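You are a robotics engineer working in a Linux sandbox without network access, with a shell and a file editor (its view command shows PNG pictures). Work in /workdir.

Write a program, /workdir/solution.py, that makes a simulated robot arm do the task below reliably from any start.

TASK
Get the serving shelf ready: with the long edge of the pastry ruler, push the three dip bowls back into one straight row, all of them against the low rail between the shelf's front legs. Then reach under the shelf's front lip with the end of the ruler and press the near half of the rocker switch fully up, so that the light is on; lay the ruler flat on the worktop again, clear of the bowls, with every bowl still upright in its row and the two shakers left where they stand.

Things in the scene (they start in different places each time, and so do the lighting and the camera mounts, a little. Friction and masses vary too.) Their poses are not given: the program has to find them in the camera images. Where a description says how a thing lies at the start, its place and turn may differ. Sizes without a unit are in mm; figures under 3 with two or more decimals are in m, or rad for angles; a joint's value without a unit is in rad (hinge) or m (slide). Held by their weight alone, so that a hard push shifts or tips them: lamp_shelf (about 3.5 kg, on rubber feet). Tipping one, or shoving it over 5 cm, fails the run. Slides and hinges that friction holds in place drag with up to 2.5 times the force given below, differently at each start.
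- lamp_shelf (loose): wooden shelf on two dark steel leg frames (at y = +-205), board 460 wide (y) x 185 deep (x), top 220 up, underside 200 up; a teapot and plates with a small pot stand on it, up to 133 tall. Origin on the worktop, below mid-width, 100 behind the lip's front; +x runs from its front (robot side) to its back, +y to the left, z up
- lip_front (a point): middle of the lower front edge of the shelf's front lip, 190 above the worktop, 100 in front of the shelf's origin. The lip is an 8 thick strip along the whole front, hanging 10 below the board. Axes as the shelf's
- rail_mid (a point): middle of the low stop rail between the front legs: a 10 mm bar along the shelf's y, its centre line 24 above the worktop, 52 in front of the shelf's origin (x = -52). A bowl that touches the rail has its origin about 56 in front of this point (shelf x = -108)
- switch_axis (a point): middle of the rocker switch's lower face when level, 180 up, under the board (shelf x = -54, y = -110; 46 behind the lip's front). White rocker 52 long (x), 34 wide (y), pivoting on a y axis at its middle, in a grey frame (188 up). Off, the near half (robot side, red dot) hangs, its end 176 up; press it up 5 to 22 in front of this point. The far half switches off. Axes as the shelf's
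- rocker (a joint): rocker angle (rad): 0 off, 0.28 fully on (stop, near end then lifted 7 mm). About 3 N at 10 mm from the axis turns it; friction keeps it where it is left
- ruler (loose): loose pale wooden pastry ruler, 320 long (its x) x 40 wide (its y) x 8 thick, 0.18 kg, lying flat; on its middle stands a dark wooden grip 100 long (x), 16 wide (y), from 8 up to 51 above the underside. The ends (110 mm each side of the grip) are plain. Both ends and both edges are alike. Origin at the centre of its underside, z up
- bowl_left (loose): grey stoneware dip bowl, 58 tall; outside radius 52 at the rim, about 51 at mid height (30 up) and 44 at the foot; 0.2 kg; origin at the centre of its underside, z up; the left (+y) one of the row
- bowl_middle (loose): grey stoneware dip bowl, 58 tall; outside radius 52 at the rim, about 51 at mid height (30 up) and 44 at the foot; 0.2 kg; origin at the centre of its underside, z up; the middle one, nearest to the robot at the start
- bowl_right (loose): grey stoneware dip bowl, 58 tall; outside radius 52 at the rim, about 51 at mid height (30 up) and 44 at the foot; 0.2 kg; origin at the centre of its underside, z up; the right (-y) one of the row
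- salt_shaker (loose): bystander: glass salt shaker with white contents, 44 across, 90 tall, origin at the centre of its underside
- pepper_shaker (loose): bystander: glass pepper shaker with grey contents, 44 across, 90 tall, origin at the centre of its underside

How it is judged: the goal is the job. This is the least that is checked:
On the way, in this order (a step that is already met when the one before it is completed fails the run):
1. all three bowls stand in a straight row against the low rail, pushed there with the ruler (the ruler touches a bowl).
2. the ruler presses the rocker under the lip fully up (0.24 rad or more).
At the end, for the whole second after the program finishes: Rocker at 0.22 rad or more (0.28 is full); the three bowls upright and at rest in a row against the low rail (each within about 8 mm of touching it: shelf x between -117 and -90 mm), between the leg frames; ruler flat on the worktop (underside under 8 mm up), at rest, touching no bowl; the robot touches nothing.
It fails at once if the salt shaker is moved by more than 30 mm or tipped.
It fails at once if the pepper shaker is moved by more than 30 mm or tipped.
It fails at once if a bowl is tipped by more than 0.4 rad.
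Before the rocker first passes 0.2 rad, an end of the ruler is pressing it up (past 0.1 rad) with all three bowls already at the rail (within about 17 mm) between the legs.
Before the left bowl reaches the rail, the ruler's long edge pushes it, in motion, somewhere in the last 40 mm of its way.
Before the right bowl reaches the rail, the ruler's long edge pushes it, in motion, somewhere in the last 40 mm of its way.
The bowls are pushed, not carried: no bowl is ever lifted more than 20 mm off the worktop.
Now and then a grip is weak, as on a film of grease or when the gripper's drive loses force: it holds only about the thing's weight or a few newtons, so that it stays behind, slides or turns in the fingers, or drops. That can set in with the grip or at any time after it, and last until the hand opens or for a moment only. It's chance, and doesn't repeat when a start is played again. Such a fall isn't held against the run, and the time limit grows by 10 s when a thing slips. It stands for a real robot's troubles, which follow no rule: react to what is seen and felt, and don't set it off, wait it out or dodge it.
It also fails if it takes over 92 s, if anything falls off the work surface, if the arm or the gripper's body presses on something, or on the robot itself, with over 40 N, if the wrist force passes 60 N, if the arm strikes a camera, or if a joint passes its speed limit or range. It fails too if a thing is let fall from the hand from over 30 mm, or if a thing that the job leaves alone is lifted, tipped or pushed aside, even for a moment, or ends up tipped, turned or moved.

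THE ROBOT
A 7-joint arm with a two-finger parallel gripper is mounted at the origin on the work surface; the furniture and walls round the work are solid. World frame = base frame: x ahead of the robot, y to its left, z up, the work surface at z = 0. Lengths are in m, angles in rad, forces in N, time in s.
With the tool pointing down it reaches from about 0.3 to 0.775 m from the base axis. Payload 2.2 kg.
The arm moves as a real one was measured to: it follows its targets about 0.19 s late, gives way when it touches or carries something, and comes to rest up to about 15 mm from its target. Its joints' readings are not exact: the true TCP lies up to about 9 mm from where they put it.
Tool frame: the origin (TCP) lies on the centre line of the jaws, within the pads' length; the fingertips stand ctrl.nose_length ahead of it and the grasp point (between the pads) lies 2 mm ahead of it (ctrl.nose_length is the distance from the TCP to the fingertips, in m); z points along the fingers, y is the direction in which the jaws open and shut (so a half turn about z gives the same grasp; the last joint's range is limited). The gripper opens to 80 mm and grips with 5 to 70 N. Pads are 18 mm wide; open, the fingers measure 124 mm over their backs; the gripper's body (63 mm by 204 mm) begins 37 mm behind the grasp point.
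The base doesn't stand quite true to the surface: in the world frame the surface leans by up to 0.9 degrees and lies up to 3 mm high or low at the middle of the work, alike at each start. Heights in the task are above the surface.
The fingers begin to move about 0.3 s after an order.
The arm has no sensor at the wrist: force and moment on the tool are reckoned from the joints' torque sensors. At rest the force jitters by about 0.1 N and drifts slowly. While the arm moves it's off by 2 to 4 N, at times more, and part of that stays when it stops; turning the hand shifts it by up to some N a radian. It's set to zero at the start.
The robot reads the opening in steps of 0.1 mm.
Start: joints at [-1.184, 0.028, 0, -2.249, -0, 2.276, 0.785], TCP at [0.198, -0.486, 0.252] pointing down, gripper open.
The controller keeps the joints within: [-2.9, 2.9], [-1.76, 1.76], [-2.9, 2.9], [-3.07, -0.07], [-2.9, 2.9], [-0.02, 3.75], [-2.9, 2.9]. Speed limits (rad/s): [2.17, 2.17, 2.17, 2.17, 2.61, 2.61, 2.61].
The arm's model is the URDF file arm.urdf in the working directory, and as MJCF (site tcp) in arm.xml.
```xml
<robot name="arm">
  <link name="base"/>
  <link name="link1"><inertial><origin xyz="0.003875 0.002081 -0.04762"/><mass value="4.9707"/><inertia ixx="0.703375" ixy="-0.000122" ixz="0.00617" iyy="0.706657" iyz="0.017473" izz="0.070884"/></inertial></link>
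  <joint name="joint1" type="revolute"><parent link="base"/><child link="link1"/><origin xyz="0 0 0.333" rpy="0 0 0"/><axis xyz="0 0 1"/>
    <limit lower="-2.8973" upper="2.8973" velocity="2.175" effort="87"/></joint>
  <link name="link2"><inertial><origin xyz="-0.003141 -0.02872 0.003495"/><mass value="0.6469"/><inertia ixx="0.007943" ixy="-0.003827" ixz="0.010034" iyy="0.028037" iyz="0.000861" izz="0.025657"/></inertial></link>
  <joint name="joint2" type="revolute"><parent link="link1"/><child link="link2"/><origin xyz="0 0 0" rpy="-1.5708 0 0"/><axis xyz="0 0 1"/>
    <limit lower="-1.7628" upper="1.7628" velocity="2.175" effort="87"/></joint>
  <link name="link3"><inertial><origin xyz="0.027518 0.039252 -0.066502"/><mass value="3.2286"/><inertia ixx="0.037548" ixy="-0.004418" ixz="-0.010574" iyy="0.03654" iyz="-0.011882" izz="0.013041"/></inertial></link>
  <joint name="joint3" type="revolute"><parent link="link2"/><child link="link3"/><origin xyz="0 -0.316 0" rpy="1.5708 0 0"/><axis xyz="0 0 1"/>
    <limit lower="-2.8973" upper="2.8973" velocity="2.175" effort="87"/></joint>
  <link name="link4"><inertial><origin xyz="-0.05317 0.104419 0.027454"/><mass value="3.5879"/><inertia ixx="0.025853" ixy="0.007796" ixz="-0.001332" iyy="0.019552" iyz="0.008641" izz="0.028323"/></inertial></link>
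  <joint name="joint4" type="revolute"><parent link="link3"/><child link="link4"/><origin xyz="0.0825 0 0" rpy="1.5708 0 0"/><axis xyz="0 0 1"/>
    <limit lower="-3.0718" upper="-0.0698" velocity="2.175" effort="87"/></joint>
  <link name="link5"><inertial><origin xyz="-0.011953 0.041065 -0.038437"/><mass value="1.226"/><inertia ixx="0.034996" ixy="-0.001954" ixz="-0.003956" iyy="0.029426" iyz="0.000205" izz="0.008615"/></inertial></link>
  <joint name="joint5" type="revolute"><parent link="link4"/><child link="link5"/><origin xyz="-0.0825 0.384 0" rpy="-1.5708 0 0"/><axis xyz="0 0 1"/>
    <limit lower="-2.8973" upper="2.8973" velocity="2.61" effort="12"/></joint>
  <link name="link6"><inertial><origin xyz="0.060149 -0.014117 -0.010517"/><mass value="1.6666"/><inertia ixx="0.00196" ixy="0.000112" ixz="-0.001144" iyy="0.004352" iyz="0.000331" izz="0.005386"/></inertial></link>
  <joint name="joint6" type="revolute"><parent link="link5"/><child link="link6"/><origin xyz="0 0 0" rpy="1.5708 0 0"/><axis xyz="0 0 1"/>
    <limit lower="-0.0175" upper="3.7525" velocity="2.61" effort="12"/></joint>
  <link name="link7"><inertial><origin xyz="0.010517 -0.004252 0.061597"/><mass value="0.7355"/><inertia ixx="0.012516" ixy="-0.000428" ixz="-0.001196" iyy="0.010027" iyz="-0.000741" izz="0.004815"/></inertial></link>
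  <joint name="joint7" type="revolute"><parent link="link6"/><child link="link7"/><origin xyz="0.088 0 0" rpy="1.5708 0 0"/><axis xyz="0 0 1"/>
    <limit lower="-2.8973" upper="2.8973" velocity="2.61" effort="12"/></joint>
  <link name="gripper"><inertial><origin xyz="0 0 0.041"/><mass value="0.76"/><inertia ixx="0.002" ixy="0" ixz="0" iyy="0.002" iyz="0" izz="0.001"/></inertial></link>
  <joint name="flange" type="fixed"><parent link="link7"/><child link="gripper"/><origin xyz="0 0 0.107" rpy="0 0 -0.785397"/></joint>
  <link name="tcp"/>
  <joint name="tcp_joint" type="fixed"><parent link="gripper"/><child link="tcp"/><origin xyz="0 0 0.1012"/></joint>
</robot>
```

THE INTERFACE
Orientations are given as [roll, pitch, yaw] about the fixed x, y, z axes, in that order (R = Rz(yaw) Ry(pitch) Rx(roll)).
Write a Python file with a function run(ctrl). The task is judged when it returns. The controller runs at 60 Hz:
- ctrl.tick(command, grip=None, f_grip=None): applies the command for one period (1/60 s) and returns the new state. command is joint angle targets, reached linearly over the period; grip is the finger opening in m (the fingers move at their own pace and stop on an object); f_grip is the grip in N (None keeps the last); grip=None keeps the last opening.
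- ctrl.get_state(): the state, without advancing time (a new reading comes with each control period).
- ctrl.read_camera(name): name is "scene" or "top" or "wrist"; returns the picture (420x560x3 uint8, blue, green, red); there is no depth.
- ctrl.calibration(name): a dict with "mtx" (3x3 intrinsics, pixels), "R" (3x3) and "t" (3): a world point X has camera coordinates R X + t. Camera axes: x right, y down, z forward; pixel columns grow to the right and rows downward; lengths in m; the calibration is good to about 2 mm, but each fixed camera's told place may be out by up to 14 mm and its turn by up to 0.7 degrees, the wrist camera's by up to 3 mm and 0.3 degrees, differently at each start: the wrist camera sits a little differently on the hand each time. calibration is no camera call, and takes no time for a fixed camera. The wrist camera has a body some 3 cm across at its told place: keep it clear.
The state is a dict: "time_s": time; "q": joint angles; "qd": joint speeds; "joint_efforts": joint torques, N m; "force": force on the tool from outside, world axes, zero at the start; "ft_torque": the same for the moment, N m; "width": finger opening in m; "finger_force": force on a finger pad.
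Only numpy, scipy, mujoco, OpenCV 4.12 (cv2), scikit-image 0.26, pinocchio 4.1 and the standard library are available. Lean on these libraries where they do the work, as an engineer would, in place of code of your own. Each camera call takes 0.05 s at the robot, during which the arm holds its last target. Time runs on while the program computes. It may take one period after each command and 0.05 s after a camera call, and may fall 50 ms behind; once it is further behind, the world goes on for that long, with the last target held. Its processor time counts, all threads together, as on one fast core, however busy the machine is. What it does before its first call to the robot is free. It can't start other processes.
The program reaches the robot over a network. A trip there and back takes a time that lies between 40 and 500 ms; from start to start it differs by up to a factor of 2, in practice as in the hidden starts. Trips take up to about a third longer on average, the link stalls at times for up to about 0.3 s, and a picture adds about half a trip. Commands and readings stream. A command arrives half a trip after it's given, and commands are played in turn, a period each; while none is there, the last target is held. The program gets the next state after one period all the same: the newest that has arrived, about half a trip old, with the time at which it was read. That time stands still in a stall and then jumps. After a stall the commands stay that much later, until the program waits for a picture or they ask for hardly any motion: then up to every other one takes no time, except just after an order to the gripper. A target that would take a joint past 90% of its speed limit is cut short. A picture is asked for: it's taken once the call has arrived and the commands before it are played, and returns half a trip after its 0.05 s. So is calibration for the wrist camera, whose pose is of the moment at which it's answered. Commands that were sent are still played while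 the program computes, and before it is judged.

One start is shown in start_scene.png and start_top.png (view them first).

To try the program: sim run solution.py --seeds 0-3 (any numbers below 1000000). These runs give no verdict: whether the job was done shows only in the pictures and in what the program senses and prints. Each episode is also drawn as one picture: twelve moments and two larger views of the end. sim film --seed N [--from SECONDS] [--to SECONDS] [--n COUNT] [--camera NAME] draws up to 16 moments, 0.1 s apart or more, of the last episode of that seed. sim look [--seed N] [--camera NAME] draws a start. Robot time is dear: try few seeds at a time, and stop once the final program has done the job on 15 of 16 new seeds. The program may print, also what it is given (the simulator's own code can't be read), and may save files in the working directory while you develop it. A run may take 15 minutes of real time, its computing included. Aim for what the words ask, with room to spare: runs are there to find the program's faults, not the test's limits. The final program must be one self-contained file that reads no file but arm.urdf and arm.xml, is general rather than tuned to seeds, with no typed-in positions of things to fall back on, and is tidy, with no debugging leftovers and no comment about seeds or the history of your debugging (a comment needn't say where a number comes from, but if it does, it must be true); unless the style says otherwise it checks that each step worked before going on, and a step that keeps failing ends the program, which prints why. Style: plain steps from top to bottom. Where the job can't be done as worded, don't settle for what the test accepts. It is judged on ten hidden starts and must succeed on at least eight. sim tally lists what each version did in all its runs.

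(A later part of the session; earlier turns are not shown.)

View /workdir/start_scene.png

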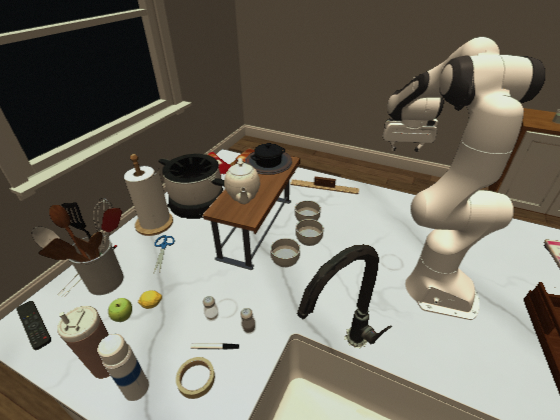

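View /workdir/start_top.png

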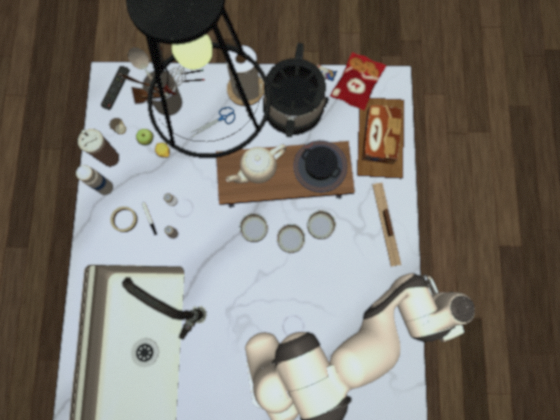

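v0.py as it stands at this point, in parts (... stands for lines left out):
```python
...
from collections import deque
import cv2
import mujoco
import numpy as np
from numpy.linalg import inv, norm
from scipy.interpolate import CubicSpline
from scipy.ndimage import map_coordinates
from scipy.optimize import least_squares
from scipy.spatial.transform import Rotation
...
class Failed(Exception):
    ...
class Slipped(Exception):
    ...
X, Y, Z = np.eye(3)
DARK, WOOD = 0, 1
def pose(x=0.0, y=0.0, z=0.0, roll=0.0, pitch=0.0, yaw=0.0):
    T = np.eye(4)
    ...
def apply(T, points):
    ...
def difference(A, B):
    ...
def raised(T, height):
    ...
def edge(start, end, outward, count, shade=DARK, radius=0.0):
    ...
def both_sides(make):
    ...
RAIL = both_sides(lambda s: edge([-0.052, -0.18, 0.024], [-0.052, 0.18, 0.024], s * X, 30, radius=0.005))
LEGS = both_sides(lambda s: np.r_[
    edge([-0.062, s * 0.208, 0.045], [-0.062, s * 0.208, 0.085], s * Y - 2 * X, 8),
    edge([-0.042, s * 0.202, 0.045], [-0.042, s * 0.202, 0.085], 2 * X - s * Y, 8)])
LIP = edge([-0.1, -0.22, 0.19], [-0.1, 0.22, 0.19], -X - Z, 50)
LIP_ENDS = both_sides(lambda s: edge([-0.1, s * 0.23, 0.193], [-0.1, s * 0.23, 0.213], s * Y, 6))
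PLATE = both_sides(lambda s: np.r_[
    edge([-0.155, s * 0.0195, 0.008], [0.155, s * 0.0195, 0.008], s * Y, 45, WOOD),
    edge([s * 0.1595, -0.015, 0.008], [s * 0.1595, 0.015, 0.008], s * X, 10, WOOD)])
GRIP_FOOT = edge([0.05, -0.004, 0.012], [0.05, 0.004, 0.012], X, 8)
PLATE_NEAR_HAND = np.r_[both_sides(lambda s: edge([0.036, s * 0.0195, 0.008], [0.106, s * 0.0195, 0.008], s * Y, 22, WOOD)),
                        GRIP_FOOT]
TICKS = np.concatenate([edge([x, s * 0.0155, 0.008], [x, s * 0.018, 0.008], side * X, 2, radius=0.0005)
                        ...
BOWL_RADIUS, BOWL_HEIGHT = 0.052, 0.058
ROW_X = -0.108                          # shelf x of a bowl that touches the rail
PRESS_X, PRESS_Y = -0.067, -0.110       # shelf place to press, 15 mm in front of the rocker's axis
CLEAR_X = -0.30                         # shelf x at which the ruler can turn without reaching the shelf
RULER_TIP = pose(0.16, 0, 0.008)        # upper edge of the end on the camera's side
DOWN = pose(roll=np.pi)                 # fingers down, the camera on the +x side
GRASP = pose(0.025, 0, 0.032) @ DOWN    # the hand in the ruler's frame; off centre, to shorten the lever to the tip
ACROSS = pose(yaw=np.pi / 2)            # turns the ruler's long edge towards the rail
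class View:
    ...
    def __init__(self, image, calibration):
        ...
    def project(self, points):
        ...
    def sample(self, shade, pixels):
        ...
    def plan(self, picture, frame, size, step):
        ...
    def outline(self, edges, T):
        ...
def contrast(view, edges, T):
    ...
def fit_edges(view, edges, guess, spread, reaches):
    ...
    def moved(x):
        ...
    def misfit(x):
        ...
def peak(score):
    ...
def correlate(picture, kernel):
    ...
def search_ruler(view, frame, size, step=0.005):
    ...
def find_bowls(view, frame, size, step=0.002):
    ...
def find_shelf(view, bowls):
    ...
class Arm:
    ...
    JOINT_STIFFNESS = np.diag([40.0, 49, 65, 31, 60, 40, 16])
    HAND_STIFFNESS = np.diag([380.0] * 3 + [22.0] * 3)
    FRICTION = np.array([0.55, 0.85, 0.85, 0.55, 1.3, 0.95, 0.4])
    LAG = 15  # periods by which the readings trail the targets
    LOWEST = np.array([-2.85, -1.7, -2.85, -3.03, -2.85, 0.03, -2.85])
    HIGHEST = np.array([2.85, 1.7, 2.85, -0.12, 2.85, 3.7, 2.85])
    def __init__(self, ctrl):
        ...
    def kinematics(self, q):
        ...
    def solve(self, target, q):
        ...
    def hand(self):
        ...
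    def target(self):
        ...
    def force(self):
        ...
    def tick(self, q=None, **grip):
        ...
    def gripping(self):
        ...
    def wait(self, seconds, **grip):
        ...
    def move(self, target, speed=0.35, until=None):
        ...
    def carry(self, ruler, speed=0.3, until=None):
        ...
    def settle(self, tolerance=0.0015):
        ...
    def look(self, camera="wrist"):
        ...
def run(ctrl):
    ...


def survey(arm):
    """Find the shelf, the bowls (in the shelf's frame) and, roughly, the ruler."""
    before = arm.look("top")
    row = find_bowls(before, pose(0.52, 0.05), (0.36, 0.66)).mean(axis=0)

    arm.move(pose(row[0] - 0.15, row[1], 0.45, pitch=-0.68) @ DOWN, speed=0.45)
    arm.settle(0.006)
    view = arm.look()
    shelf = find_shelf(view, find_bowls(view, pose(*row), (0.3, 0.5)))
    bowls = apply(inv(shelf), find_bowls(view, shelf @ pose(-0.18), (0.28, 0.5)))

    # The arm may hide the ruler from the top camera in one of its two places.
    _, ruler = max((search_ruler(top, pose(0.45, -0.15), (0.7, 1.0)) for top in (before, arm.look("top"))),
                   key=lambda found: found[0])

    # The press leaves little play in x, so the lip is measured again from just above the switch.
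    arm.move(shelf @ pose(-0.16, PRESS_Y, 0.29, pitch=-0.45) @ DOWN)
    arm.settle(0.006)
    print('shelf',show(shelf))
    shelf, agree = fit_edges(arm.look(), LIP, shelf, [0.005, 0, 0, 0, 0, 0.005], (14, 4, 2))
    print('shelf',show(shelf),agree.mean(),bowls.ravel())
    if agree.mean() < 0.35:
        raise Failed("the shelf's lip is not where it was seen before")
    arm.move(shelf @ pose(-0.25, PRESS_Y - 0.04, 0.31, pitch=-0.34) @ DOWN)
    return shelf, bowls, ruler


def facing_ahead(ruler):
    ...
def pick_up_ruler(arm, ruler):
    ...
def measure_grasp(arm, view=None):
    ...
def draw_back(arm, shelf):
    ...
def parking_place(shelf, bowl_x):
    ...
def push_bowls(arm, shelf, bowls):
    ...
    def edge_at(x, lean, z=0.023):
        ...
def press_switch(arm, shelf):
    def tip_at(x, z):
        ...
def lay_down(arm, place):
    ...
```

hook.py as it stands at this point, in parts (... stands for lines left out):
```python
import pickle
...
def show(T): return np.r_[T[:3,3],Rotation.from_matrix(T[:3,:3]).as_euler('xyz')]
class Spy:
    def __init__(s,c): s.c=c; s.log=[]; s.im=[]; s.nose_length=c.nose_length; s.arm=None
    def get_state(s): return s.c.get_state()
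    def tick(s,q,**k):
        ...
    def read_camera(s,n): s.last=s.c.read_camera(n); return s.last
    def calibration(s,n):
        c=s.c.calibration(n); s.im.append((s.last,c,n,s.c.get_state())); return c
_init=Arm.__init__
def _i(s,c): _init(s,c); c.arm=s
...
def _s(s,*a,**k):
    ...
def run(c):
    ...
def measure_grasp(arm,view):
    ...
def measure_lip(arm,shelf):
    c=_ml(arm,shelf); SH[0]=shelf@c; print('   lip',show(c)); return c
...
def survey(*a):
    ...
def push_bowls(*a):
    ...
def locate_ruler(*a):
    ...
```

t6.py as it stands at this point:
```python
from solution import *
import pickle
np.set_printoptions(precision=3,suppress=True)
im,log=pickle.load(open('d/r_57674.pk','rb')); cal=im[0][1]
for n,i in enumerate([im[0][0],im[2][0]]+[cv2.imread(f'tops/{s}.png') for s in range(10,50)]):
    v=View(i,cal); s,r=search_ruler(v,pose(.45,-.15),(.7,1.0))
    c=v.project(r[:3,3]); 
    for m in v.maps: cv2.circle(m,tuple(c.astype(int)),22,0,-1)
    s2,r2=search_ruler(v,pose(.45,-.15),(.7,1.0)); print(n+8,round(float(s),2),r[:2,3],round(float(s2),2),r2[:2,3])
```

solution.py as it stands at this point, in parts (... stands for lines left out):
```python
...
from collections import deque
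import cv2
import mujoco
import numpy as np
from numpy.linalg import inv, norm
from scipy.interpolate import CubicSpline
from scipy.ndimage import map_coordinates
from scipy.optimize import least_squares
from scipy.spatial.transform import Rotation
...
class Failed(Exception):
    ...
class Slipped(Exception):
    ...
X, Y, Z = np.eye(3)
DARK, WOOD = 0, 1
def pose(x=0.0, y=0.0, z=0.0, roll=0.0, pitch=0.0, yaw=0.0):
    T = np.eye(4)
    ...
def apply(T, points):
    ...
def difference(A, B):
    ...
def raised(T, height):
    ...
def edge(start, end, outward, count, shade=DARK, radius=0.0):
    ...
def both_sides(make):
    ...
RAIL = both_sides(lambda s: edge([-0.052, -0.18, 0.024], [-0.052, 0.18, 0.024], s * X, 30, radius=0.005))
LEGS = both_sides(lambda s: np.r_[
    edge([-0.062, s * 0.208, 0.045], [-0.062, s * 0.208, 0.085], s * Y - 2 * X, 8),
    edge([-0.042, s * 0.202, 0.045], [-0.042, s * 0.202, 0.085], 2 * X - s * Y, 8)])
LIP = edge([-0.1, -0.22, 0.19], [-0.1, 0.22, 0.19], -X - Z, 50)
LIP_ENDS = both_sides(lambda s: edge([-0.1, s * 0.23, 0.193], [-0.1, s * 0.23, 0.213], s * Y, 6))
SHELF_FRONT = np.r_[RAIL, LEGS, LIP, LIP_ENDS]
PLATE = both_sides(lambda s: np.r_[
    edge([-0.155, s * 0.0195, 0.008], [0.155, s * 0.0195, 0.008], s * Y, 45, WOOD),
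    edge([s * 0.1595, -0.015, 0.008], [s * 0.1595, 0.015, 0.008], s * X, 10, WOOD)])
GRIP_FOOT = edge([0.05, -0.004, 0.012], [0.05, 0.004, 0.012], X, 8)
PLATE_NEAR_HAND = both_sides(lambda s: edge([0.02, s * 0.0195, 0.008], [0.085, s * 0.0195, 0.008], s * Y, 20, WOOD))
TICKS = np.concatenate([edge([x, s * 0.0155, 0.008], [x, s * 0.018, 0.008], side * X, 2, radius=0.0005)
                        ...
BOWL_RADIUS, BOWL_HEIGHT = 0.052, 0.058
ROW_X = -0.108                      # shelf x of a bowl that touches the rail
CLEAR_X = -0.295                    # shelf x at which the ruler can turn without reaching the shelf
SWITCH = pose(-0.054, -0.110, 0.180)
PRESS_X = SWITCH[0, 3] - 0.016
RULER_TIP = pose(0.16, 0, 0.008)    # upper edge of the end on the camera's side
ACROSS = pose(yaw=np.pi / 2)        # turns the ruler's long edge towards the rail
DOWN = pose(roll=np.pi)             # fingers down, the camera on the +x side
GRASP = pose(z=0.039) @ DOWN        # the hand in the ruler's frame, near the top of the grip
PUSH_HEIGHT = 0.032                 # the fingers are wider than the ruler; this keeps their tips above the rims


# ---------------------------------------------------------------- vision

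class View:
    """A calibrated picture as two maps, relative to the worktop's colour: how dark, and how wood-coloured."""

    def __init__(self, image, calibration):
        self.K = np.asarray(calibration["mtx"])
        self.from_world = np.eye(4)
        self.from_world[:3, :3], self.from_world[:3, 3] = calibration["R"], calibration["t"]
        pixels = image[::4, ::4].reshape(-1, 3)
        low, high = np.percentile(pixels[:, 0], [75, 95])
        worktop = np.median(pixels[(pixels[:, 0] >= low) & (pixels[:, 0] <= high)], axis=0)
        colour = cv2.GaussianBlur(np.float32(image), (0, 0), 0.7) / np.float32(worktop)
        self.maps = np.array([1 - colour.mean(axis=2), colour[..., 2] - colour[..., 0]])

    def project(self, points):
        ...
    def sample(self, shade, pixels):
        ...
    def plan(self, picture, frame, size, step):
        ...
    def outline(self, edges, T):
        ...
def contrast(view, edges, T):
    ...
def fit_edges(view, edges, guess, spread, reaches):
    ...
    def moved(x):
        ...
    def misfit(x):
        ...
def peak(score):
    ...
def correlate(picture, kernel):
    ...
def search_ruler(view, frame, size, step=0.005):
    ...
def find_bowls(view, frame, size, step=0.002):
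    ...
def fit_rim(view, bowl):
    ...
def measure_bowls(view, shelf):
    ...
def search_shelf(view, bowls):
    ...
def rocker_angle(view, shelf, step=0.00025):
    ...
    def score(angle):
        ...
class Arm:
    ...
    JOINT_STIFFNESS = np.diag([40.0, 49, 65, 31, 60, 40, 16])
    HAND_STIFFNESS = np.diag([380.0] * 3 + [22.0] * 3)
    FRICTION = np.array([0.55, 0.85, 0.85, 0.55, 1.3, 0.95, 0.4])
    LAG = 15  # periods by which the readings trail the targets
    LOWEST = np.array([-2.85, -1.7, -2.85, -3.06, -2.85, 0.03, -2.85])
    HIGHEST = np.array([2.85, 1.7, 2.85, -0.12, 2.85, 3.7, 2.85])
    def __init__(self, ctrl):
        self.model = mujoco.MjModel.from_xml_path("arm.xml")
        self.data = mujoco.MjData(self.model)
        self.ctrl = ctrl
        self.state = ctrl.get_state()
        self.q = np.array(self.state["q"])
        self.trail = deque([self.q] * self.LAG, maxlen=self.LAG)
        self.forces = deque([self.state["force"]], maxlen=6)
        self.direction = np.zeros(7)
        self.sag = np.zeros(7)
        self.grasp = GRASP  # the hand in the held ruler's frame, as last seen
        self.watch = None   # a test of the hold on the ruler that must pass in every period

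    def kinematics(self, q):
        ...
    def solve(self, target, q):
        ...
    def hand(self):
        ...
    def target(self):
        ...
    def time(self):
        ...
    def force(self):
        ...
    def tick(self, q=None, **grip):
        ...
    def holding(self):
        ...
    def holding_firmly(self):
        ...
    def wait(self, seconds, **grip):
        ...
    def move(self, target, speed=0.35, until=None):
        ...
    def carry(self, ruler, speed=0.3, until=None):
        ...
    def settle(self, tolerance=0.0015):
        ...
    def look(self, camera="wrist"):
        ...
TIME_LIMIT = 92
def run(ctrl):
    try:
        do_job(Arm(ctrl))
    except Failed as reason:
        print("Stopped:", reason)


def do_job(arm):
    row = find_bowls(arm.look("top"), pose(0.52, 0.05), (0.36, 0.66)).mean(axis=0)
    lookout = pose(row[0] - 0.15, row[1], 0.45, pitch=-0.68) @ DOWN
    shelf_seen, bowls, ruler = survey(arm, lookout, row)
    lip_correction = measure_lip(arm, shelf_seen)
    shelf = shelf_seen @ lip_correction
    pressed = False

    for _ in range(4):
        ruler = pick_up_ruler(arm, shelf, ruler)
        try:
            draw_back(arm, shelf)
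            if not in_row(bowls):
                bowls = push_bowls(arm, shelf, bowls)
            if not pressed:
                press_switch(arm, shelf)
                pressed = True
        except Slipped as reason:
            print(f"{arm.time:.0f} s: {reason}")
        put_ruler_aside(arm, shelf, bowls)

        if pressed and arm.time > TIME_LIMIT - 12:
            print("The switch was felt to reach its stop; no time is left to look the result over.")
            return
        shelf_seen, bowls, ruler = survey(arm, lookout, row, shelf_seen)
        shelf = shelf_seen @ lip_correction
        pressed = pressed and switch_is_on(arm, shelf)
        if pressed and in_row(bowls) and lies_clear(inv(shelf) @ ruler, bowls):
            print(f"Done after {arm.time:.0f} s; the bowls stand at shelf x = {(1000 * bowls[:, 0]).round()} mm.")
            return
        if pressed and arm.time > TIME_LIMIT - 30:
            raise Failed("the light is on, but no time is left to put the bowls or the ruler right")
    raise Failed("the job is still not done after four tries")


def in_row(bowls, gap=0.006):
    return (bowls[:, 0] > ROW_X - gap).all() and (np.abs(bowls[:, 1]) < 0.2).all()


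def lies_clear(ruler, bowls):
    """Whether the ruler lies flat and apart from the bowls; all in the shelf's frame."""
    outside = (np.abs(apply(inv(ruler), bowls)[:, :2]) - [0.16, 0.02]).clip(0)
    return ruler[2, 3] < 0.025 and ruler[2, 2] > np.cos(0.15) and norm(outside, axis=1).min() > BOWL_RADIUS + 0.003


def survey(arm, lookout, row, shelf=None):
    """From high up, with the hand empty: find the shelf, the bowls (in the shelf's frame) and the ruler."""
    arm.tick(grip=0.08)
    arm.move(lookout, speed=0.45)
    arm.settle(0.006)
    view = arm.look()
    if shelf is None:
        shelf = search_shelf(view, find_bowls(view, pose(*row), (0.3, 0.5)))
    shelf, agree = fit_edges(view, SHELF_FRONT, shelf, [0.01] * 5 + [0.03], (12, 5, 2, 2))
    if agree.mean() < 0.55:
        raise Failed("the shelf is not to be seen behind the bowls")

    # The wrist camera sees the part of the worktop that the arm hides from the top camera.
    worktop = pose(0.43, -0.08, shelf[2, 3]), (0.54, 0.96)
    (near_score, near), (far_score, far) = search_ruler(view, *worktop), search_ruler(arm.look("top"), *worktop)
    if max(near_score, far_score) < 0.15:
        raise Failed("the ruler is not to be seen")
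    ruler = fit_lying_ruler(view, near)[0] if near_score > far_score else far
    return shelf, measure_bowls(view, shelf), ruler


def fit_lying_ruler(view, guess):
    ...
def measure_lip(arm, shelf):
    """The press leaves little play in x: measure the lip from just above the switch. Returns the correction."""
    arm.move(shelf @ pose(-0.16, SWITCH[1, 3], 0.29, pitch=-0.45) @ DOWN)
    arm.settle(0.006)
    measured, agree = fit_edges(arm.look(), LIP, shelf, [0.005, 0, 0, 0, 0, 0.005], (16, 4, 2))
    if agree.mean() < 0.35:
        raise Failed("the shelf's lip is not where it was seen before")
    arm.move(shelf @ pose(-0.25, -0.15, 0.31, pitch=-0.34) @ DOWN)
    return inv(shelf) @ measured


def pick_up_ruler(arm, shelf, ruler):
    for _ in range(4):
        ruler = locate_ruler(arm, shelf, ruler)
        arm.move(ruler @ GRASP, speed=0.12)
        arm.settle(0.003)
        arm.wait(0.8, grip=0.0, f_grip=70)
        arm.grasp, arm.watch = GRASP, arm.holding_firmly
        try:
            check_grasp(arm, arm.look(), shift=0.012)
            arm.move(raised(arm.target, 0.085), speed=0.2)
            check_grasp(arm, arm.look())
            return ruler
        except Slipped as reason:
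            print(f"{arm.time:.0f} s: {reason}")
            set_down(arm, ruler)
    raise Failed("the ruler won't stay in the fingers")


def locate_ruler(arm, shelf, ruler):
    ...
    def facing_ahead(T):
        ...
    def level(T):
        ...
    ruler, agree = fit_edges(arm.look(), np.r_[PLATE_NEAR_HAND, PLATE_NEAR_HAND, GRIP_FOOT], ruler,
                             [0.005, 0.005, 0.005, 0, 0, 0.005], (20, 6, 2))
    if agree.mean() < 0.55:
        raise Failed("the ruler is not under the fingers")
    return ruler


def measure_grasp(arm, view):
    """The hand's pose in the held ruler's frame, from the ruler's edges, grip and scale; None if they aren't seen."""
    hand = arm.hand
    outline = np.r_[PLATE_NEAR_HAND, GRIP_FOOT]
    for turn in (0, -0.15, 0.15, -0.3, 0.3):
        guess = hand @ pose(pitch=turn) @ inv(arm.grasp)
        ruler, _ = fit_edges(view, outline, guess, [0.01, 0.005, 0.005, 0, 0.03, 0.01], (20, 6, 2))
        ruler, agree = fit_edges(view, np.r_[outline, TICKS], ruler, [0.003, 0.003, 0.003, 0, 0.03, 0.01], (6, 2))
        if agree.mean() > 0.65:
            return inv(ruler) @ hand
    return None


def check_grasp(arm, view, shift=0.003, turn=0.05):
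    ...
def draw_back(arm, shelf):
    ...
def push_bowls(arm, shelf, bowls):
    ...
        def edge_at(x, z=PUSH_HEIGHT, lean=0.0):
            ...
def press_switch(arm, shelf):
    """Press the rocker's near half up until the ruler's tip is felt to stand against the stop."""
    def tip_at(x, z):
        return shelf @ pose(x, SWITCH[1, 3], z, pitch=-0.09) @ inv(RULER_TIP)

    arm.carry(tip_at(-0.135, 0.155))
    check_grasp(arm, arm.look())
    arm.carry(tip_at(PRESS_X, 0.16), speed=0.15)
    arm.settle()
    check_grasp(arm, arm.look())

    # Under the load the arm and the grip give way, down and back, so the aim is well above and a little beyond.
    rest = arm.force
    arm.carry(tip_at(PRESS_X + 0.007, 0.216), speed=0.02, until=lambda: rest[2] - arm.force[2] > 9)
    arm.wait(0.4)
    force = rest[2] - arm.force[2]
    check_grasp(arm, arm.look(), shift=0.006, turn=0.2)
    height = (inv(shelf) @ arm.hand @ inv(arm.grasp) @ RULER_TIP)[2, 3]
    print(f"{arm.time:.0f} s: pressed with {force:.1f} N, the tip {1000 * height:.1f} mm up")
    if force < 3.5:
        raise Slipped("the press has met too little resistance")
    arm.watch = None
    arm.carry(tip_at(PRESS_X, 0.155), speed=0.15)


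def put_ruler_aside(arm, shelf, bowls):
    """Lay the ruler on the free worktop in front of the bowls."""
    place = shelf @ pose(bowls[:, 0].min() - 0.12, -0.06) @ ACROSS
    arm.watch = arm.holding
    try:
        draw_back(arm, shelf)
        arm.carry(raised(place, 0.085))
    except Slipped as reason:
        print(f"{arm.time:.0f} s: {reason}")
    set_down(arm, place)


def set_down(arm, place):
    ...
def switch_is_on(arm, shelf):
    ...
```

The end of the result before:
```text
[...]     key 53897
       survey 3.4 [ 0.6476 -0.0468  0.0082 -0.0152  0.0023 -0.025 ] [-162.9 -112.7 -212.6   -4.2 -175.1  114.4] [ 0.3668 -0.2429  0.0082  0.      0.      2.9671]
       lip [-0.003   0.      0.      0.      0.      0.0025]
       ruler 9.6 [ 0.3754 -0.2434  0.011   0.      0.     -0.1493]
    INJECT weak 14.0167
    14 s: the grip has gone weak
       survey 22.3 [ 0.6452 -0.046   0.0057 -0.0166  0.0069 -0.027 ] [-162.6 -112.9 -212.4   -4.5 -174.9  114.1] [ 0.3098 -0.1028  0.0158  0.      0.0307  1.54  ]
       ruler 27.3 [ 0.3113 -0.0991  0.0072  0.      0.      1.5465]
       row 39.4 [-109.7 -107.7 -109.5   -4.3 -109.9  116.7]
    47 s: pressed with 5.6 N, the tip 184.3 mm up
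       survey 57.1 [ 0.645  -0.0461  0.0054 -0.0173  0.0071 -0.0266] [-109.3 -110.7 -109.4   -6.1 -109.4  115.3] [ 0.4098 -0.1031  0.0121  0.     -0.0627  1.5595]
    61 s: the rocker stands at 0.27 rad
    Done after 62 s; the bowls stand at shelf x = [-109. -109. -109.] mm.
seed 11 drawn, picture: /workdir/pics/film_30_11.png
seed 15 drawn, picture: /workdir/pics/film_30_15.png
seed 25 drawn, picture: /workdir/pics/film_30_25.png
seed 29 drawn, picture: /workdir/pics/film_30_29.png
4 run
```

```bash
cd /workdir; python3 - <<'E'
s=open('solution.py').read()
def rep(a,b):
    global s
    assert a in s,a
    s=s.replace(a,b)
a=s.index("def pick_up_ruler"); b=s.index("def measure_grasp")
s=s[:a]+'''def pick_up_ruler(arm, shelf, bowls, ruler):
    for _ in range(4):
        ruler = locate_ruler(arm, shelf, ruler)
        if hemmed_in(inv(shelf) @ ruler, bowls):
            ruler = slide_out(arm, shelf, bowls, ruler)
            continue
        arm.move(ruler @ pose(z=0.05) @ GRASP)
        ruler = look_closely(arm, ruler)
        arm.move(ruler @ GRASP, speed=0.12)
        arm.settle(0.003)
        arm.wait(0.8, grip=0.0, f_grip=70)
        arm.grasp, arm.watch = GRASP, arm.holding_firmly
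        try:
            check_grasp(arm, arm.look(), shift=0.012, turn=0.12)
            arm.move(raised(arm.target, 0.085), speed=0.2)
            check_grasp(arm, arm.look())
            return
        except Slipped as reason:
            print(f"{arm.time:.0f} s: {reason}")
            set_down(arm, ruler)
    raise Failed("the ruler won't stay in the fingers")


def locate_ruler(arm, shelf, ruler):
    """Measure the ruler from straight above. Of its two like poses, returns the one whose x points ahead."""
    def facing_ahead(T):
        return T if T[:3, 0] @ shelf[:3, :3] @ [1, 0.35, 0] > 0 else T @ pose(yaw=np.pi)

    def level(T):
        return pose(*T[:3, 3], yaw=np.arctan2(T[1, 0], T[0, 0]))

    arm.tick(grip=0.036)
    arm.move(facing_ahead(level(ruler)) @ pose(-0.04, 0, 0.325, pitch=-0.34) @ DOWN)
    arm.settle(0.008)
    view = arm.look()
    _, ruler = search_ruler(view, pose(*ruler[:2, 3], shelf[2, 3]), (0.5, 0.5), step=0.004)
    ruler, agree = fit_lying_ruler(view, ruler)
    if agree.mean() < 0.55:
        raise Failed("the ruler is not to be seen lying grip up")
    return facing_ahead(level(ruler) if ruler[2, 2] > np.cos(0.1) else ruler)


def look_closely(arm, ruler):
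    """Measure the ruler again, with the open fingers just above its grip."""
    arm.settle(0.005)
    ruler, agree = fit_edges(arm.look(), np.r_[PLATE_NEAR_HAND, GRIP_FOOT], ruler,
                             [0.005, 0.005, 0.005, 0, 0, 0.005], (20, 6, 2))
    if agree.mean() < 0.5:
        raise Failed("the ruler is not under the fingers")
    return ruler


def room_around(ruler, bowls, half_length, half_width):
    """Least distance from a bowl to a rectangle about the ruler's origin; all in the shelf's frame."""
    outside = (np.abs(apply(inv(ruler), bowls)[:, :2]) - [half_length, half_width]).clip(0)
    return norm(outside, axis=1).min() - BOWL_RADIUS


def hemmed_in(ruler, bowls):
    """Whether a hand that came straight down would meet a bowl or the shelf; all in the shelf's frame."""
    corners = [[x, y, 0] for x in (-0.032, 0.032) for y in (-0.102, 0.102)] + [[0.09, 0, 0]]
    x, y, _ = apply(ruler, corners).T
    return ((x > -0.112) & (np.abs(y) < 0.242)).any() or room_around(ruler, bowls, 0.01, 0.036) < 0


def slide_out(arm, shelf, bowls, ruler):
    """Reach in under the lip, pinch the end of the grip that is clearer of the bowls, and draw the ruler back."""
    def hand(along, height, back=0.0):
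        grip = ruler @ pose(along, arm.grasp[1, 3]) @ GRASP
        lean = shelf @ pose(pitch=-0.15) @ inv(shelf)
        grip[:3, :3] = lean[:3, :3] @ grip[:3, :3]
        return pose(*shelf[:3, :3] @ [-back, 0, height]) @ grip

    print(f"{arm.time:.0f} s: the ruler lies too near the bowls or the shelf; sliding it out")
    arm.move(hand(0, 0.25, back=0.07))
    arm.move(hand(0, 0.04, back=0.07))
    arm.move(hand(0, 0.04), speed=0.2)
    ruler = look_closely(arm, ruler)
    along = max((-0.041, 0.041), key=lambda x: room_around(inv(shelf) @ ruler @ pose(x), bowls, 0.01, 0.03))
    arm.tick(grip=0.027)
    arm.move(hand(along, 0.036), speed=0.2)
    arm.settle()
    arm.move(hand(along, 0.006), speed=0.06)
    arm.wait(0.8, grip=0.0, f_grip=20)
    arm.move(hand(along, 0.009, back=0.08), speed=0.15)
    arm.wait(0.8, grip=0.036)
    arm.move(hand(along, 0.1, back=0.08))
    return pose(*shelf[:3, 0] * -0.08) @ ruler


'''+s[b:]
rep("ruler = pick_up_ruler(arm, shelf, ruler)","pick_up_ruler(arm, shelf, bowls, ruler)")
rep('''    outside = (np.abs(apply(inv(ruler), bowls)[:, :2]) - [0.16, 0.02]).clip(0)
    return ruler[2, 3] < 0.025 and ruler[2, 2] > np.cos(0.15) and norm(outside, axis=1).min() > BOWL_RADIUS + 0.003''','''    return ruler[2, 3] < 0.025 and ruler[2, 2] > np.cos(0.15) and room_around(ruler, bowls, 0.16, 0.02) > 0.003''')
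rep("pose(bowls[:, 0].min() - 0.12, -0.06)","pose(min(bowls[:, 0].min() - 0.105, -0.245), -0.06)")
open('solution.py','w').write(s)
E
sed -i 's/^PLAN=.*/PLAN={56157:("drop",25.6),56178:("drop",22.0)}/' inject.py; cat solution.py hook.py inject.py > x.py; sim run x.py --seeds 11,15 2>&1 | grep -v '   grasp'
```

```text
seed 11: ran (77.49 s, 1.27 s of it while the program computed)
  peaks (forces smoothed over 0.04 s; joint_speed as a share of its limit): {'wrist_N': 7.45, 'joint_speed': 0.62}
  printed:
    key 56157
       survey 4.3 [ 0.6599  0.1016  0.0083 -0.0195 -0.0007 -0.1132] [-152.2 -122.4 -196.3    4.4 -169.8  129.4] [ 0.5543 -0.4282  0.0083  0.      0.      0.2618]
       lip [-0.0032  0.      0.      0.      0.      0.0048]
       ruler 10.1 [ 0.5715 -0.441   0.0147  0.      0.      0.249 ]
    INJECT drop 25.6167
    26 s: the grip has gone weak
    27 s: the ruler has dropped
       survey 30.8 [ 0.6568  0.1012  0.0014 -0.022   0.0072 -0.1144] [-109.6 -121.1 -109.3    7.5 -108.9  129. ] [0.4744 0.1213 0.0025 0.     0.0522 1.4442]
       ruler 33.9 [0.4822 0.1196 0.0006 0.     0.     1.4572]
    34 s: the ruler lies too near the bowls or the shelf; sliding it out
       ruler 45.6 [0.4011 0.1289 0.0008 0.     0.     1.4594]
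    60 s: pressed with 6.2 N, the tip 185.1 mm up
       survey 70.4 [ 0.6573  0.1011  0.0026 -0.0222  0.0058 -0.1155] [-109.6 -121.2 -109.3    7.4 -108.9  128.9] [ 0.4029  0.0605  0.0082  0.     -0.0551  1.4704]
    74 s: the rocker stands at 0.27 rad
    Done after 76 s; the bowls stand at shelf x = [-110. -109. -109.] mm.
seed 15: ran (72.04 s, 1.23 s of it while the program computed)
  peaks (forces smoothed over 0.04 s; joint_speed as a share of its limit): {'wrist_N': 8.13, 'joint_speed': 0.58}
  printed:
    key 56178
       survey 3.9 [ 0.6899  0.0397  0.0108 -0.016   0.0046 -0.1059] [-156.5 -110.  -206.5   10.1 -155.3  113.1] [ 0.3536 -0.4057  0.0108  0.      0.      3.0543]
       lip [-0.0018  0.      0.      0.      0.      0.0036]
       ruler 8.7 [ 0.3457 -0.4191  0.0106  0.      0.     -0.0666]
    INJECT drop 22.0167
    22 s: the grip has gone weak
    23 s: the ruler has dropped
       survey 27.2 [ 0.6866  0.0398  0.0043 -0.0184  0.0121 -0.1068] [-109.5 -107.9 -109.9    9.3 -109.7  115.3] [0.5001 0.0593 0.0068 0.     0.0717 1.4655]
       ruler 30.2 [0.5028 0.0516 0.0053 0.     0.     1.4804]
    30 s: the ruler lies too near the bowls or the shelf; sliding it out
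       ruler 41.4 [0.422  0.0609 0.0049 0.     0.     1.4824]
    55 s: pressed with 5.5 N, the tip 185.0 mm up
       survey 65.4 [ 0.6875  0.0396  0.0066 -0.0189  0.0092 -0.1071] [-109.6 -107.8 -110.     9.3 -109.8  115.3] [ 0.4359  0.001   0.0131 -0.     -0.0539  1.4719]
    69 s: the rocker stands at 0.27 rad
    Done after 71 s; the bowls stand at shelf x = [-110. -110. -110.] mm.
seed 11 drawn, picture: /workdir/pics/film_32_11.png
seed 15 drawn, picture: /workdir/pics/film_32_15.png
2 run
```

```bash
cd /workdir; python3 - <<'E'
s=open('solution.py').read()
def rep(a,b):
    global s
    assert a in s,a
    s=s.replace(a,b)
rep('''        self.K = np.asarray(calibration["mtx"])
        self.from_world = np.eye(4)
        self.from_world[:3, :3], self.from_world[:3, 3] = calibration["R"], calibration["t"]
''','''        self.K = np.asarray(calibration["mtx"])
        self.from_world = camera_from_world(calibration)
''')
rep('''class View:''','''def camera_from_world(calibration):
    T = np.eye(4)
    T[:3, :3], T[:3, 3] = calibration["R"], calibration["t"]
    return T


class View:''')
rep('''        self.grasp = GRASP  #''','''        self.hand_in_camera = camera_from_world(ctrl.calibration("wrist")) @ self.hand
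        self.grasp = GRASP  #''')
rep('''    hand = arm.hand
    outline''','''    hand = inv(view.from_world) @ arm.hand_in_camera
    outline''')
rep('''    force = rest[2] - arm.force[2]
    check_grasp(arm, arm.look(), shift=0.006, turn=0.2)
''','''    check_grasp(arm, arm.look(), shift=0.006, turn=0.2)
    force = rest[2] - arm.state["force"][2]
''')
a=s.index("def do_job"); b=s.index("def in_row")
s=s[:a]+'''def do_job(arm):
    row = find_bowls(arm.look("top"), pose(0.52, 0.05), (0.36, 0.66)).mean(axis=0)
    first_sight, bowls, ruler = survey(arm, row)
    shelf = measure_lip(arm, first_sight)
    pressed = False

    for _ in range(4):
        pick_up_ruler(arm, shelf, bowls, ruler)
        try:
            draw_back(arm, shelf)
            if not in_row(bowls):
                bowls = push_bowls(arm, shelf, bowls)
            if not pressed:
                press_switch(arm, shelf)
                pressed = True
        except Slipped as reason:
            print(f"{arm.time:.0f} s: {reason}")
        put_ruler_aside(arm, shelf, bowls)

        if pressed and arm.time > TIME_LIMIT - 14:
            print("The switch was felt to reach its stop; no time is left to look the result over.")
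            return
        sight, bowls, ruler = survey(arm, row, first_sight)
        if norm(difference(sight @ SWITCH, first_sight @ SWITCH)[:2]) > 0.007:
            print(f"{arm.time:.0f} s: the shelf has shifted")
            first_sight, shelf = sight, measure_lip(arm, sight)
        pressed = pressed and switch_is_on(arm, shelf)
        if pressed and in_row(bowls) and lies_clear(inv(sight) @ ruler, bowls):
            print(f"Done after {arm.time:.0f} s; the bowls stand at shelf x = {(1000 * bowls[:, 0]).round()} mm.")
            return
        if pressed and arm.time > TIME_LIMIT - 30:
            raise Failed("the switch is on, but no time is left to put the bowls or the ruler right")
    raise Failed("the job is still not done after four tries")


'''+s[b:]
rep("def survey(arm, lookout, row, shelf=None):","def survey(arm, row, shelf=None):")
rep("arm.move(lookout, speed=0.45)","arm.move(pose(row[0] - 0.15, row[1], 0.45, pitch=-0.68) @ DOWN, speed=0.45)")
rep('''"""From high up, with the hand empty: find''','''"""From high in front of the point row, with the hand empty: find''')
rep("measure the lip from just above the switch. Returns the correction.","refine the shelf's pose on the lip, from just above the switch.")
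rep("    return inv(shelf) @ measured\n","    return measured\n")
rep("        grip = ruler @ pose(along, arm.grasp[1, 3]) @ GRASP\n","        grip = ruler @ pose(along, arm.grasp[1, 3]) @ GRASP  # a grasp's y is the camera's sideways error\n")
open('solution.py','w').write(s)
s=open('hook.py').read()
s=s.replace("SH[0]=shelf@c; print('   lip',show(c))","SH[0]=c; print('   lip',show(inv(shelf)@c))")
s=s.replace("s.c.calibration(n); s.im.append((s.last,c,n,s.c.get_state())); return c","s.c.calibration(n)\n        if hasattr(s,'last'): s.im.append((s.last,c,n,s.c.get_state()))\n        return c")
open('hook.py','w').write(s)
E
cat > t6.py <<'E'
from solution import *
import pickle
np.set_printoptions(precision=3,suppress=True)
im,log=pickle.load(open('d/r_57674.pk','rb')); cal=im[0][1]
for n in range(10,50):
    v=View(cv2.imread(f'tops/{n}.png'),cal); b=find_bowls(v,pose(.52,.05),(.36,.66)); s,r=search_ruler(v,pose(.43,-.08,.009),(.54,.96))
    c=v.project(r[:3,3])
    for m in v.maps: cv2.circle(m,tuple(c.astype(int)),22,0,-1)
    print(n,norm(np.diff(b,axis=0),axis=1),round(float(s),2),round(float(search_ruler(v,pose(.43,-.08,.009),(.54,.96))[0]),2),end=' | ')
E
python3 t6.py; echo; sed -n '/the job$/,$p' solution.py; awk 'length>120' solution.py
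```

```text
10 [0.131 0.112] 0.33 0.21 | 11 [0.133 0.127] 0.33 0.17 | 12 [0.13  0.111] 0.35 0.12 | 13 [0.131 0.12 ] 0.34 0.19 | 14 [0.126 0.129] 0.35 0.13 | 15 [0.129 0.114] 0.21 0.11 | 16 [0.127 0.117] 0.34 0.14 | 17 [0.106 0.13 ] 0.34 0.16 | 18 [0.118 0.14 ] 0.34 0.15 | 19 [0.132 0.12 ] 0.35 0.11 | 20 [0.131 0.117] 0.26 0.16 | 21 [0.138 0.129] 0.38 0.2 | 22 [0.133 0.135] 0.35 0.16 | 23 [0.121 0.133] 0.33 0.15 | 24 [0.146 0.121] 0.38 0.21 | 25 [0.117 0.122] 0.33 0.2 | 26 [0.127 0.136] 0.35 0.17 | 27 [0.133 0.131] 0.38 0.18 | 28 [0.144 0.114] 0.36 0.18 | 29 [0.128 0.12 ] 0.38 0.16 | 30 [0.136 0.135] 0.34 0.24 | 31 [0.127 0.119] 0.36 0.17 | 32 [0.117 0.136] 0.36 0.13 | 33 [0.127 0.126] 0.37 0.12 | 34 [0.145 0.123] 0.32 0.22 | 35 [0.141 0.105] 0.29 0.16 | 36 [0.117 0.136] 0.24 0.11 | 37 [0.125 0.132] 0.36 0.15 | 38 [0.127 0.126] 0.35 0.18 | 39 [0.129 0.127] 0.35 0.13 | 40 [0.141 0.133] 0.34 0.18 | 41 [0.129 0.128] 0.32 0.15 | 42 [0.125 0.134] 0.31 0.12 | 43 [0.128 0.124] 0.37 0.14 | 44 [0.126 0.126] 0.37 0.1 | 45 [0.133 0.13 ] 0.35 0.18 | 46 [0.144 0.121] 0.27 0.1 | 47 [0.117 0.136] 0.4 0.17 | 48 [0.12  0.137] 0.34 0.19 | 49 [0.114 0.126] 0.33 0.22 | 
# ---------------------------------------------------------------- the job

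TIME_LIMIT = 92


def run(ctrl):
    try:
        do_job(Arm(ctrl))
    except Failed as reason:
        print("Stopped:", reason)


def do_job(arm):
    row = find_bowls(arm.look("top"), pose(0.52, 0.05), (0.36, 0.66)).mean(axis=0)
    first_sight, bowls, ruler = survey(arm, row)
    shelf = measure_lip(arm, first_sight)
    pressed = False

    for _ in range(4):
        pick_up_ruler(arm, shelf, bowls, ruler)
        try:
            draw_back(arm, shelf)
            if not in_row(bowls):
                bowls = push_bowls(arm, shelf, bowls)
            if not pressed:
                press_switch(arm, shelf)
                pressed = True
        except Slipped as reason:
            print(f"{arm.time:.0f} s: {reason}")
        put_ruler_aside(arm, shelf, bowls)

        if pressed and arm.time > TIME_LIMIT - 14:
            print("The switch was felt to reach its stop; no time is left to look the result over.")
            return
        sight, bowls, ruler = survey(arm, row, first_sight)
        if norm(difference(sight @ SWITCH, first_sight @ SWITCH)[:2]) > 0.007:
            print(f"{arm.time:.0f} s: the shelf has shifted")
            first_sight, shelf = sight, measure_lip(arm, sight)
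        pressed = pressed and switch_is_on(arm, shelf)
        if pressed and in_row(bowls) and lies_clear(inv(sight) @ ruler, bowls):
            print(f"Done after {arm.time:.0f} s; the bowls stand at shelf x = {(1000 * bowls[:, 0]).round()} mm.")
            return
        if pressed and arm.time > TIME_LIMIT - 30:
            raise Failed("the switch is on, but no time is left to put the bowls or the ruler right")
    raise Failed("the job is still not done after four tries")


def in_row(bowls, gap=0.006):
    return (bowls[:, 0] > ROW_X - gap).all() and (np.abs(bowls[:, 1]) < 0.2).all()


def lies_clear(ruler, bowls):
    """Whether the ruler lies flat and apart from the bowls; all in the shelf's frame."""
    return ruler[2, 3] < 0.025 and ruler[2, 2] > np.cos(0.15) and room_around(ruler, bowls, 0.16, 0.02) > 0.003


def survey(arm, row, shelf=None):
    """From high in front of the point row, with the hand empty: find the shelf, the bowls (in the shelf's frame) and the ruler."""
    arm.tick(grip=0.08)
    arm.move(pose(row[0] - 0.15, row[1], 0.45, pitch=-0.68) @ DOWN, speed=0.45)
    arm.settle(0.006)
    view = arm.look()
    if shelf is None:
        shelf = search_shelf(view, find_bowls(view, pose(*row), (0.3, 0.5)))
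    shelf, agree = fit_edges(view, SHELF_FRONT, shelf, [0.01] * 5 + [0.03], (12, 5, 2, 2))
    if agree.mean() < 0.55:
        raise Failed("the shelf is not to be seen behind the bowls")

    # The wrist camera sees the part of the worktop that the arm hides from the top camera.
    worktop = pose(0.43, -0.08, shelf[2, 3]), (0.54, 0.96)
    (near_score, near), (far_score, far) = search_ruler(view, *worktop), search_ruler(arm.look("top"), *worktop)
    if max(near_score, far_score) < 0.15:
        raise Failed("the ruler is not to be seen")
    ruler = fit_lying_ruler(view, near)[0] if near_score > far_score else far
    return shelf, measure_bowls(view, shelf), ruler


def fit_lying_ruler(view, guess):
    """A dropped ruler may lie with an end on a bowl, so its height and pitch are left free."""
    return fit_edges(view, PLATE, guess, [0.02, 0.01, 0.02, 0, 0.08, 0.05], (20, 10, 4, 2))


def measure_lip(arm, shelf):
    """The press leaves little play in x: refine the shelf's pose on the lip, from just above the switch."""
    arm.move(shelf @ pose(-0.16, SWITCH[1, 3], 0.29, pitch=-0.45) @ DOWN)
    arm.settle(0.006)
    measured, agree = fit_edges(arm.look(), LIP, shelf, [0.005, 0, 0, 0, 0, 0.005], (16, 4, 2))
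    if agree.mean() < 0.35:
        raise Failed("the shelf's lip is not where it was seen before")
    arm.move(shelf @ pose(-0.25, -0.15, 0.31, pitch=-0.34) @ DOWN)
    return measured


def pick_up_ruler(arm, shelf, bowls, ruler):
    for _ in range(4):
        ruler = locate_ruler(arm, shelf, ruler)
        if hemmed_in(inv(shelf) @ ruler, bowls):
            ruler = slide_out(arm, shelf, bowls, ruler)
            continue
        arm.move(ruler @ pose(z=0.05) @ GRASP)
        ruler = look_closely(arm, ruler)
        arm.move(ruler @ GRASP, speed=0.12)
        arm.settle(0.003)
        arm.wait(0.8, grip=0.0, f_grip=70)
        arm.grasp, arm.watch = GRASP, arm.holding_firmly
        try:
            check_grasp(arm, arm.look(), shift=0.012, turn=0.12)
            arm.move(raised(arm.target, 0.085), speed=0.2)
            check_grasp(arm, arm.look())
            return
        except Slipped as reason:
            print(f"{arm.time:.0f} s: {reason}")
            set_down(arm, ruler)
    raise Failed("the ruler won't stay in the fingers")


def locate_ruler(arm, shelf, ruler):
    """Measure the ruler from straight above. Of its two like poses, returns the one whose x points ahead."""
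    def facing_ahead(T):
        return T if T[:3, 0] @ shelf[:3, :3] @ [1, 0.35, 0] > 0 else T @ pose(yaw=np.pi)

    def level(T):
        return pose(*T[:3, 3], yaw=np.arctan2(T[1, 0], T[0, 0]))

    arm.tick(grip=0.036)
    arm.move(facing_ahead(level(ruler)) @ pose(-0.04, 0, 0.325, pitch=-0.34) @ DOWN)
    arm.settle(0.008)
    view = arm.look()
    _, ruler = search_ruler(view, pose(*ruler[:2, 3], shelf[2, 3]), (0.5, 0.5), step=0.004)
    ruler, agree = fit_lying_ruler(view, ruler)
    if agree.mean() < 0.55:
        raise Failed("the ruler is not to be seen lying grip up")
    return facing_ahead(level(ruler) if ruler[2, 2] > np.cos(0.1) else ruler)


def look_closely(arm, ruler):
    """Measure the ruler again, with the open fingers just above its grip."""
    arm.settle(0.005)
    ruler, agree = fit_edges(arm.look(), np.r_[PLATE_NEAR_HAND, GRIP_FOOT], ruler,
                             [0.005, 0.005, 0.005, 0, 0, 0.005], (20, 6, 2))
    if agree.mean() < 0.5:
        raise Failed("the ruler is not under the fingers")
    return ruler


def room_around(ruler, bowls, half_length, half_width):
    """Least distance from a bowl to a rectangle about the ruler's origin; all in the shelf's frame."""
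    outside = (np.abs(apply(inv(ruler), bowls)[:, :2]) - [half_length, half_width]).clip(0)
    return norm(outside, axis=1).min() - BOWL_RADIUS


def hemmed_in(ruler, bowls):
    """Whether a hand that came straight down would meet a bowl or the shelf; all in the shelf's frame."""
    corners = [[x, y, 0] for x in (-0.032, 0.032) for y in (-0.102, 0.102)] + [[0.09, 0, 0]]
    x, y, _ = apply(ruler, corners).T
    return ((x > -0.112) & (np.abs(y) < 0.242)).any() or room_around(ruler, bowls, 0.01, 0.036) < 0


def slide_out(arm, shelf, bowls, ruler):
    """Reach in under the lip, pinch the end of the grip that is clearer of the bowls, and draw the ruler back."""
    def hand(along, height, back=0.0):
        grip = ruler @ pose(along, arm.grasp[1, 3]) @ GRASP  # a grasp's y is the camera's sideways error
        lean = shelf @ pose(pitch=-0.15) @ inv(shelf)
        grip[:3, :3] = lean[:3, :3] @ grip[:3, :3]
        return pose(*shelf[:3, :3] @ [-back, 0, height]) @ grip

    print(f"{arm.time:.0f} s: the ruler lies too near the bowls or the shelf; sliding it out")
    arm.move(hand(0, 0.25, back=0.07))
    arm.move(hand(0, 0.04, back=0.07))
    arm.move(hand(0, 0.04), speed=0.2)
    ruler = look_closely(arm, ruler)
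    along = max((-0.041, 0.041), key=lambda x: room_around(inv(shelf) @ ruler @ pose(x), bowls, 0.01, 0.03))
    arm.tick(grip=0.027)
    arm.move(hand(along, 0.036), speed=0.2)
    arm.settle()
    arm.move(hand(along, 0.006), speed=0.06)
    arm.wait(0.8, grip=0.0, f_grip=20)
    arm.move(hand(along, 0.009, back=0.08), speed=0.15)
    arm.wait(0.8, grip=0.036)
    arm.move(hand(along, 0.1, back=0.08))
    return pose(*shelf[:3, 0] * -0.08) @ ruler


def measure_grasp(arm, view):
    """The hand's pose in the held ruler's frame, from the ruler's edges, grip and scale; None if they aren't seen."""
    hand = inv(view.from_world) @ arm.hand_in_camera
    outline = np.r_[PLATE_NEAR_HAND, GRIP_FOOT]
    for turn in (0, -0.15, 0.15, -0.3, 0.3):
        guess = hand @ pose(pitch=turn) @ inv(arm.grasp)
        ruler, _ = fit_edges(view, outline, guess, [0.01, 0.005, 0.005, 0, 0.03, 0.01], (20, 6, 2))
        ruler, agree = fit_edges(view, np.r_[outline, TICKS], ruler, [0.003, 0.003, 0.003, 0, 0.03, 0.01], (6, 2))
        if agree.mean() > 0.65:
            return inv(ruler) @ hand
    return None


def check_grasp(arm, view, shift=0.003, turn=0.05):
    """Bring the ruler's pose in the hand up to date, and raise Slipped if it has moved by more than shift or turn."""
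    grasp = measure_grasp(arm, view)
    if grasp is None:
        raise Slipped("the ruler is out of place in the hand")
    change, arm.grasp = difference(grasp, arm.grasp), grasp
    if norm(change[:3]) > shift or norm(change[3:]) > turn:
        raise Slipped("the ruler has moved in the fingers")


def draw_back(arm, shelf):
    """Bring the ruler far enough in front of the shelf, and above the bowls, to be turned freely."""
    x, _, z = (inv(shelf) @ arm.target @ inv(arm.grasp))[:3, 3]
    if x > CLEAR_X + 0.005:
        arm.move(pose(*shelf[:3, :3] @ [CLEAR_X - x, 0, min(0.14 - z, 0)]) @ arm.target, speed=0.3)


def push_bowls(arm, shelf, bowls):
    """Push the bowls to the rail, and look that they are there. Returns where they stand."""
    for _ in range(3):
        middle = (bowls[0, 1] + bowls[2, 1]) / 2
        if bowls[2, 1] - bowls[0, 1] > 0.3:
            raise Failed("the bowls stand too far apart for the ruler")

        def edge_at(x, z=PUSH_HEIGHT, lean=0.0):
            return shelf @ pose(x - 0.02, middle, z, pitch=-lean) @ ACROSS

        start = min(bowls[:, 0].min() - BOWL_RADIUS - 0.02, -0.23)
        arm.carry(edge_at(start, z=0.09))
        arm.carry(edge_at(start), speed=0.2)
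        arm.settle(0.003)
        check_grasp(arm, arm.look())

        # The arm gives way like a spring, so aiming past the rail presses the bowls home with a few newtons.
        # The hand leans back on the way, or the wrist would meet the shelf's front edge.
        rest = arm.force
        arm.carry(edge_at(ROW_X - BOWL_RADIUS + 0.019, lean=0.18), speed=0.04,
                  until=lambda: (rest - arm.force) @ shelf[:3, 0] > 11)
        arm.wait(0.5)
        arm.carry(edge_at(-0.23), speed=0.15)

        arm.carry(shelf @ pose(-0.25, middle + 0.06, 0.205, pitch=-0.12) @ ACROSS)
        arm.wait(0.6)
        view = arm.look()
        check_grasp(arm, view)
        bowls = measure_bowls(view, fit_edges(view, RAIL, shelf, [0.01, 0, 0, 0, 0, 0.003], (8, 3, 2))[0])
        if in_row(bowls):
            return bowls
        print(f"{arm.time:.0f} s: the bowls stand at shelf x = {(1000 * bowls[:, 0]).round()} mm, not yet at the rail")
    raise Failed("the bowls don't reach the rail")


def press_switch(arm, shelf):
    """Press the rocker's near half up until the ruler's tip is felt to stand against the stop."""
    def tip_at(x, z):
        return shelf @ pose(x, SWITCH[1, 3], z, pitch=-0.09) @ inv(RULER_TIP)

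    arm.carry(tip_at(-0.135, 0.155))
    check_grasp(arm, arm.look())
    arm.carry(tip_at(PRESS_X, 0.16), speed=0.15)
    arm.settle()
    check_grasp(arm, arm.look())

    # Under the load the arm and the grip give way, down and back, so the aim is well above and a little beyond.
    rest = arm.force
    arm.carry(tip_at(PRESS_X + 0.007, 0.216), speed=0.02, until=lambda: rest[2] - arm.force[2] > 9)
    arm.wait(0.4)
    check_grasp(arm, arm.look(), shift=0.006, turn=0.2)
    force = rest[2] - arm.state["force"][2]
    height = (inv(shelf) @ arm.hand @ inv(arm.grasp) @ RULER_TIP)[2, 3]
    print(f"{arm.time:.0f} s: pressed with {force:.1f} N, the tip {1000 * height:.1f} mm up")
    if force < 3.5:
        raise Slipped("the press has met too little resistance")
    arm.watch = None
    arm.carry(tip_at(PRESS_X, 0.155), speed=0.15)


def put_ruler_aside(arm, shelf, bowls):
    """Lay the ruler on the free worktop in front of the bowls."""
    place = shelf @ pose(min(bowls[:, 0].min() - 0.105, -0.245), -0.06) @ ACROSS
    arm.watch = arm.holding
    try:
        draw_back(arm, shelf)
        arm.carry(raised(place, 0.085))
    except Slipped as reason:
        print(f"{arm.time:.0f} s: {reason}")
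    set_down(arm, place)


def set_down(arm, place):
    """Lower the ruler, if it is still held, until the worktop bears it; let go and lift the hand."""
    arm.watch = None
    if arm.holding():
        grasp = measure_grasp(arm, arm.look())
        arm.grasp = arm.grasp if grasp is None else grasp
        arm.carry(raised(place, 0.012), speed=0.15)
        arm.wait(0.4)
        rest = arm.force
        arm.carry(raised(place, -0.025), speed=0.03, until=lambda: arm.force[2] - rest[2] > 5)
        arm.wait(0.2)
    arm.wait(0.8, grip=0.04)
    arm.move(raised(arm.target, 0.07), speed=0.25)


def switch_is_on(arm, shelf):
    """Look at the rocker from the front right, with the camera held lower than the lip."""
    beside = shelf @ pose(-0.26, -0.25, 0.28, yaw=-0.8) @ DOWN
    low = shelf @ SWITCH @ pose(z=-0.02, yaw=1.0) @ pose(-0.21, pitch=-0.95) @ pose(yaw=np.pi) @ DOWN
    arm.move(beside, speed=0.45)
    arm.move(low)
    arm.settle(0.008)
    angle = rocker_angle(arm.look(), shelf)
    print(f"{arm.time:.0f} s: the rocker stands at {angle:.2f} rad")
    arm.move(beside)
    return angle > 0.22
    """From high in front of the point row, with the hand empty: find the shelf, the bowls (in the shelf's frame) and the ruler."""
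```

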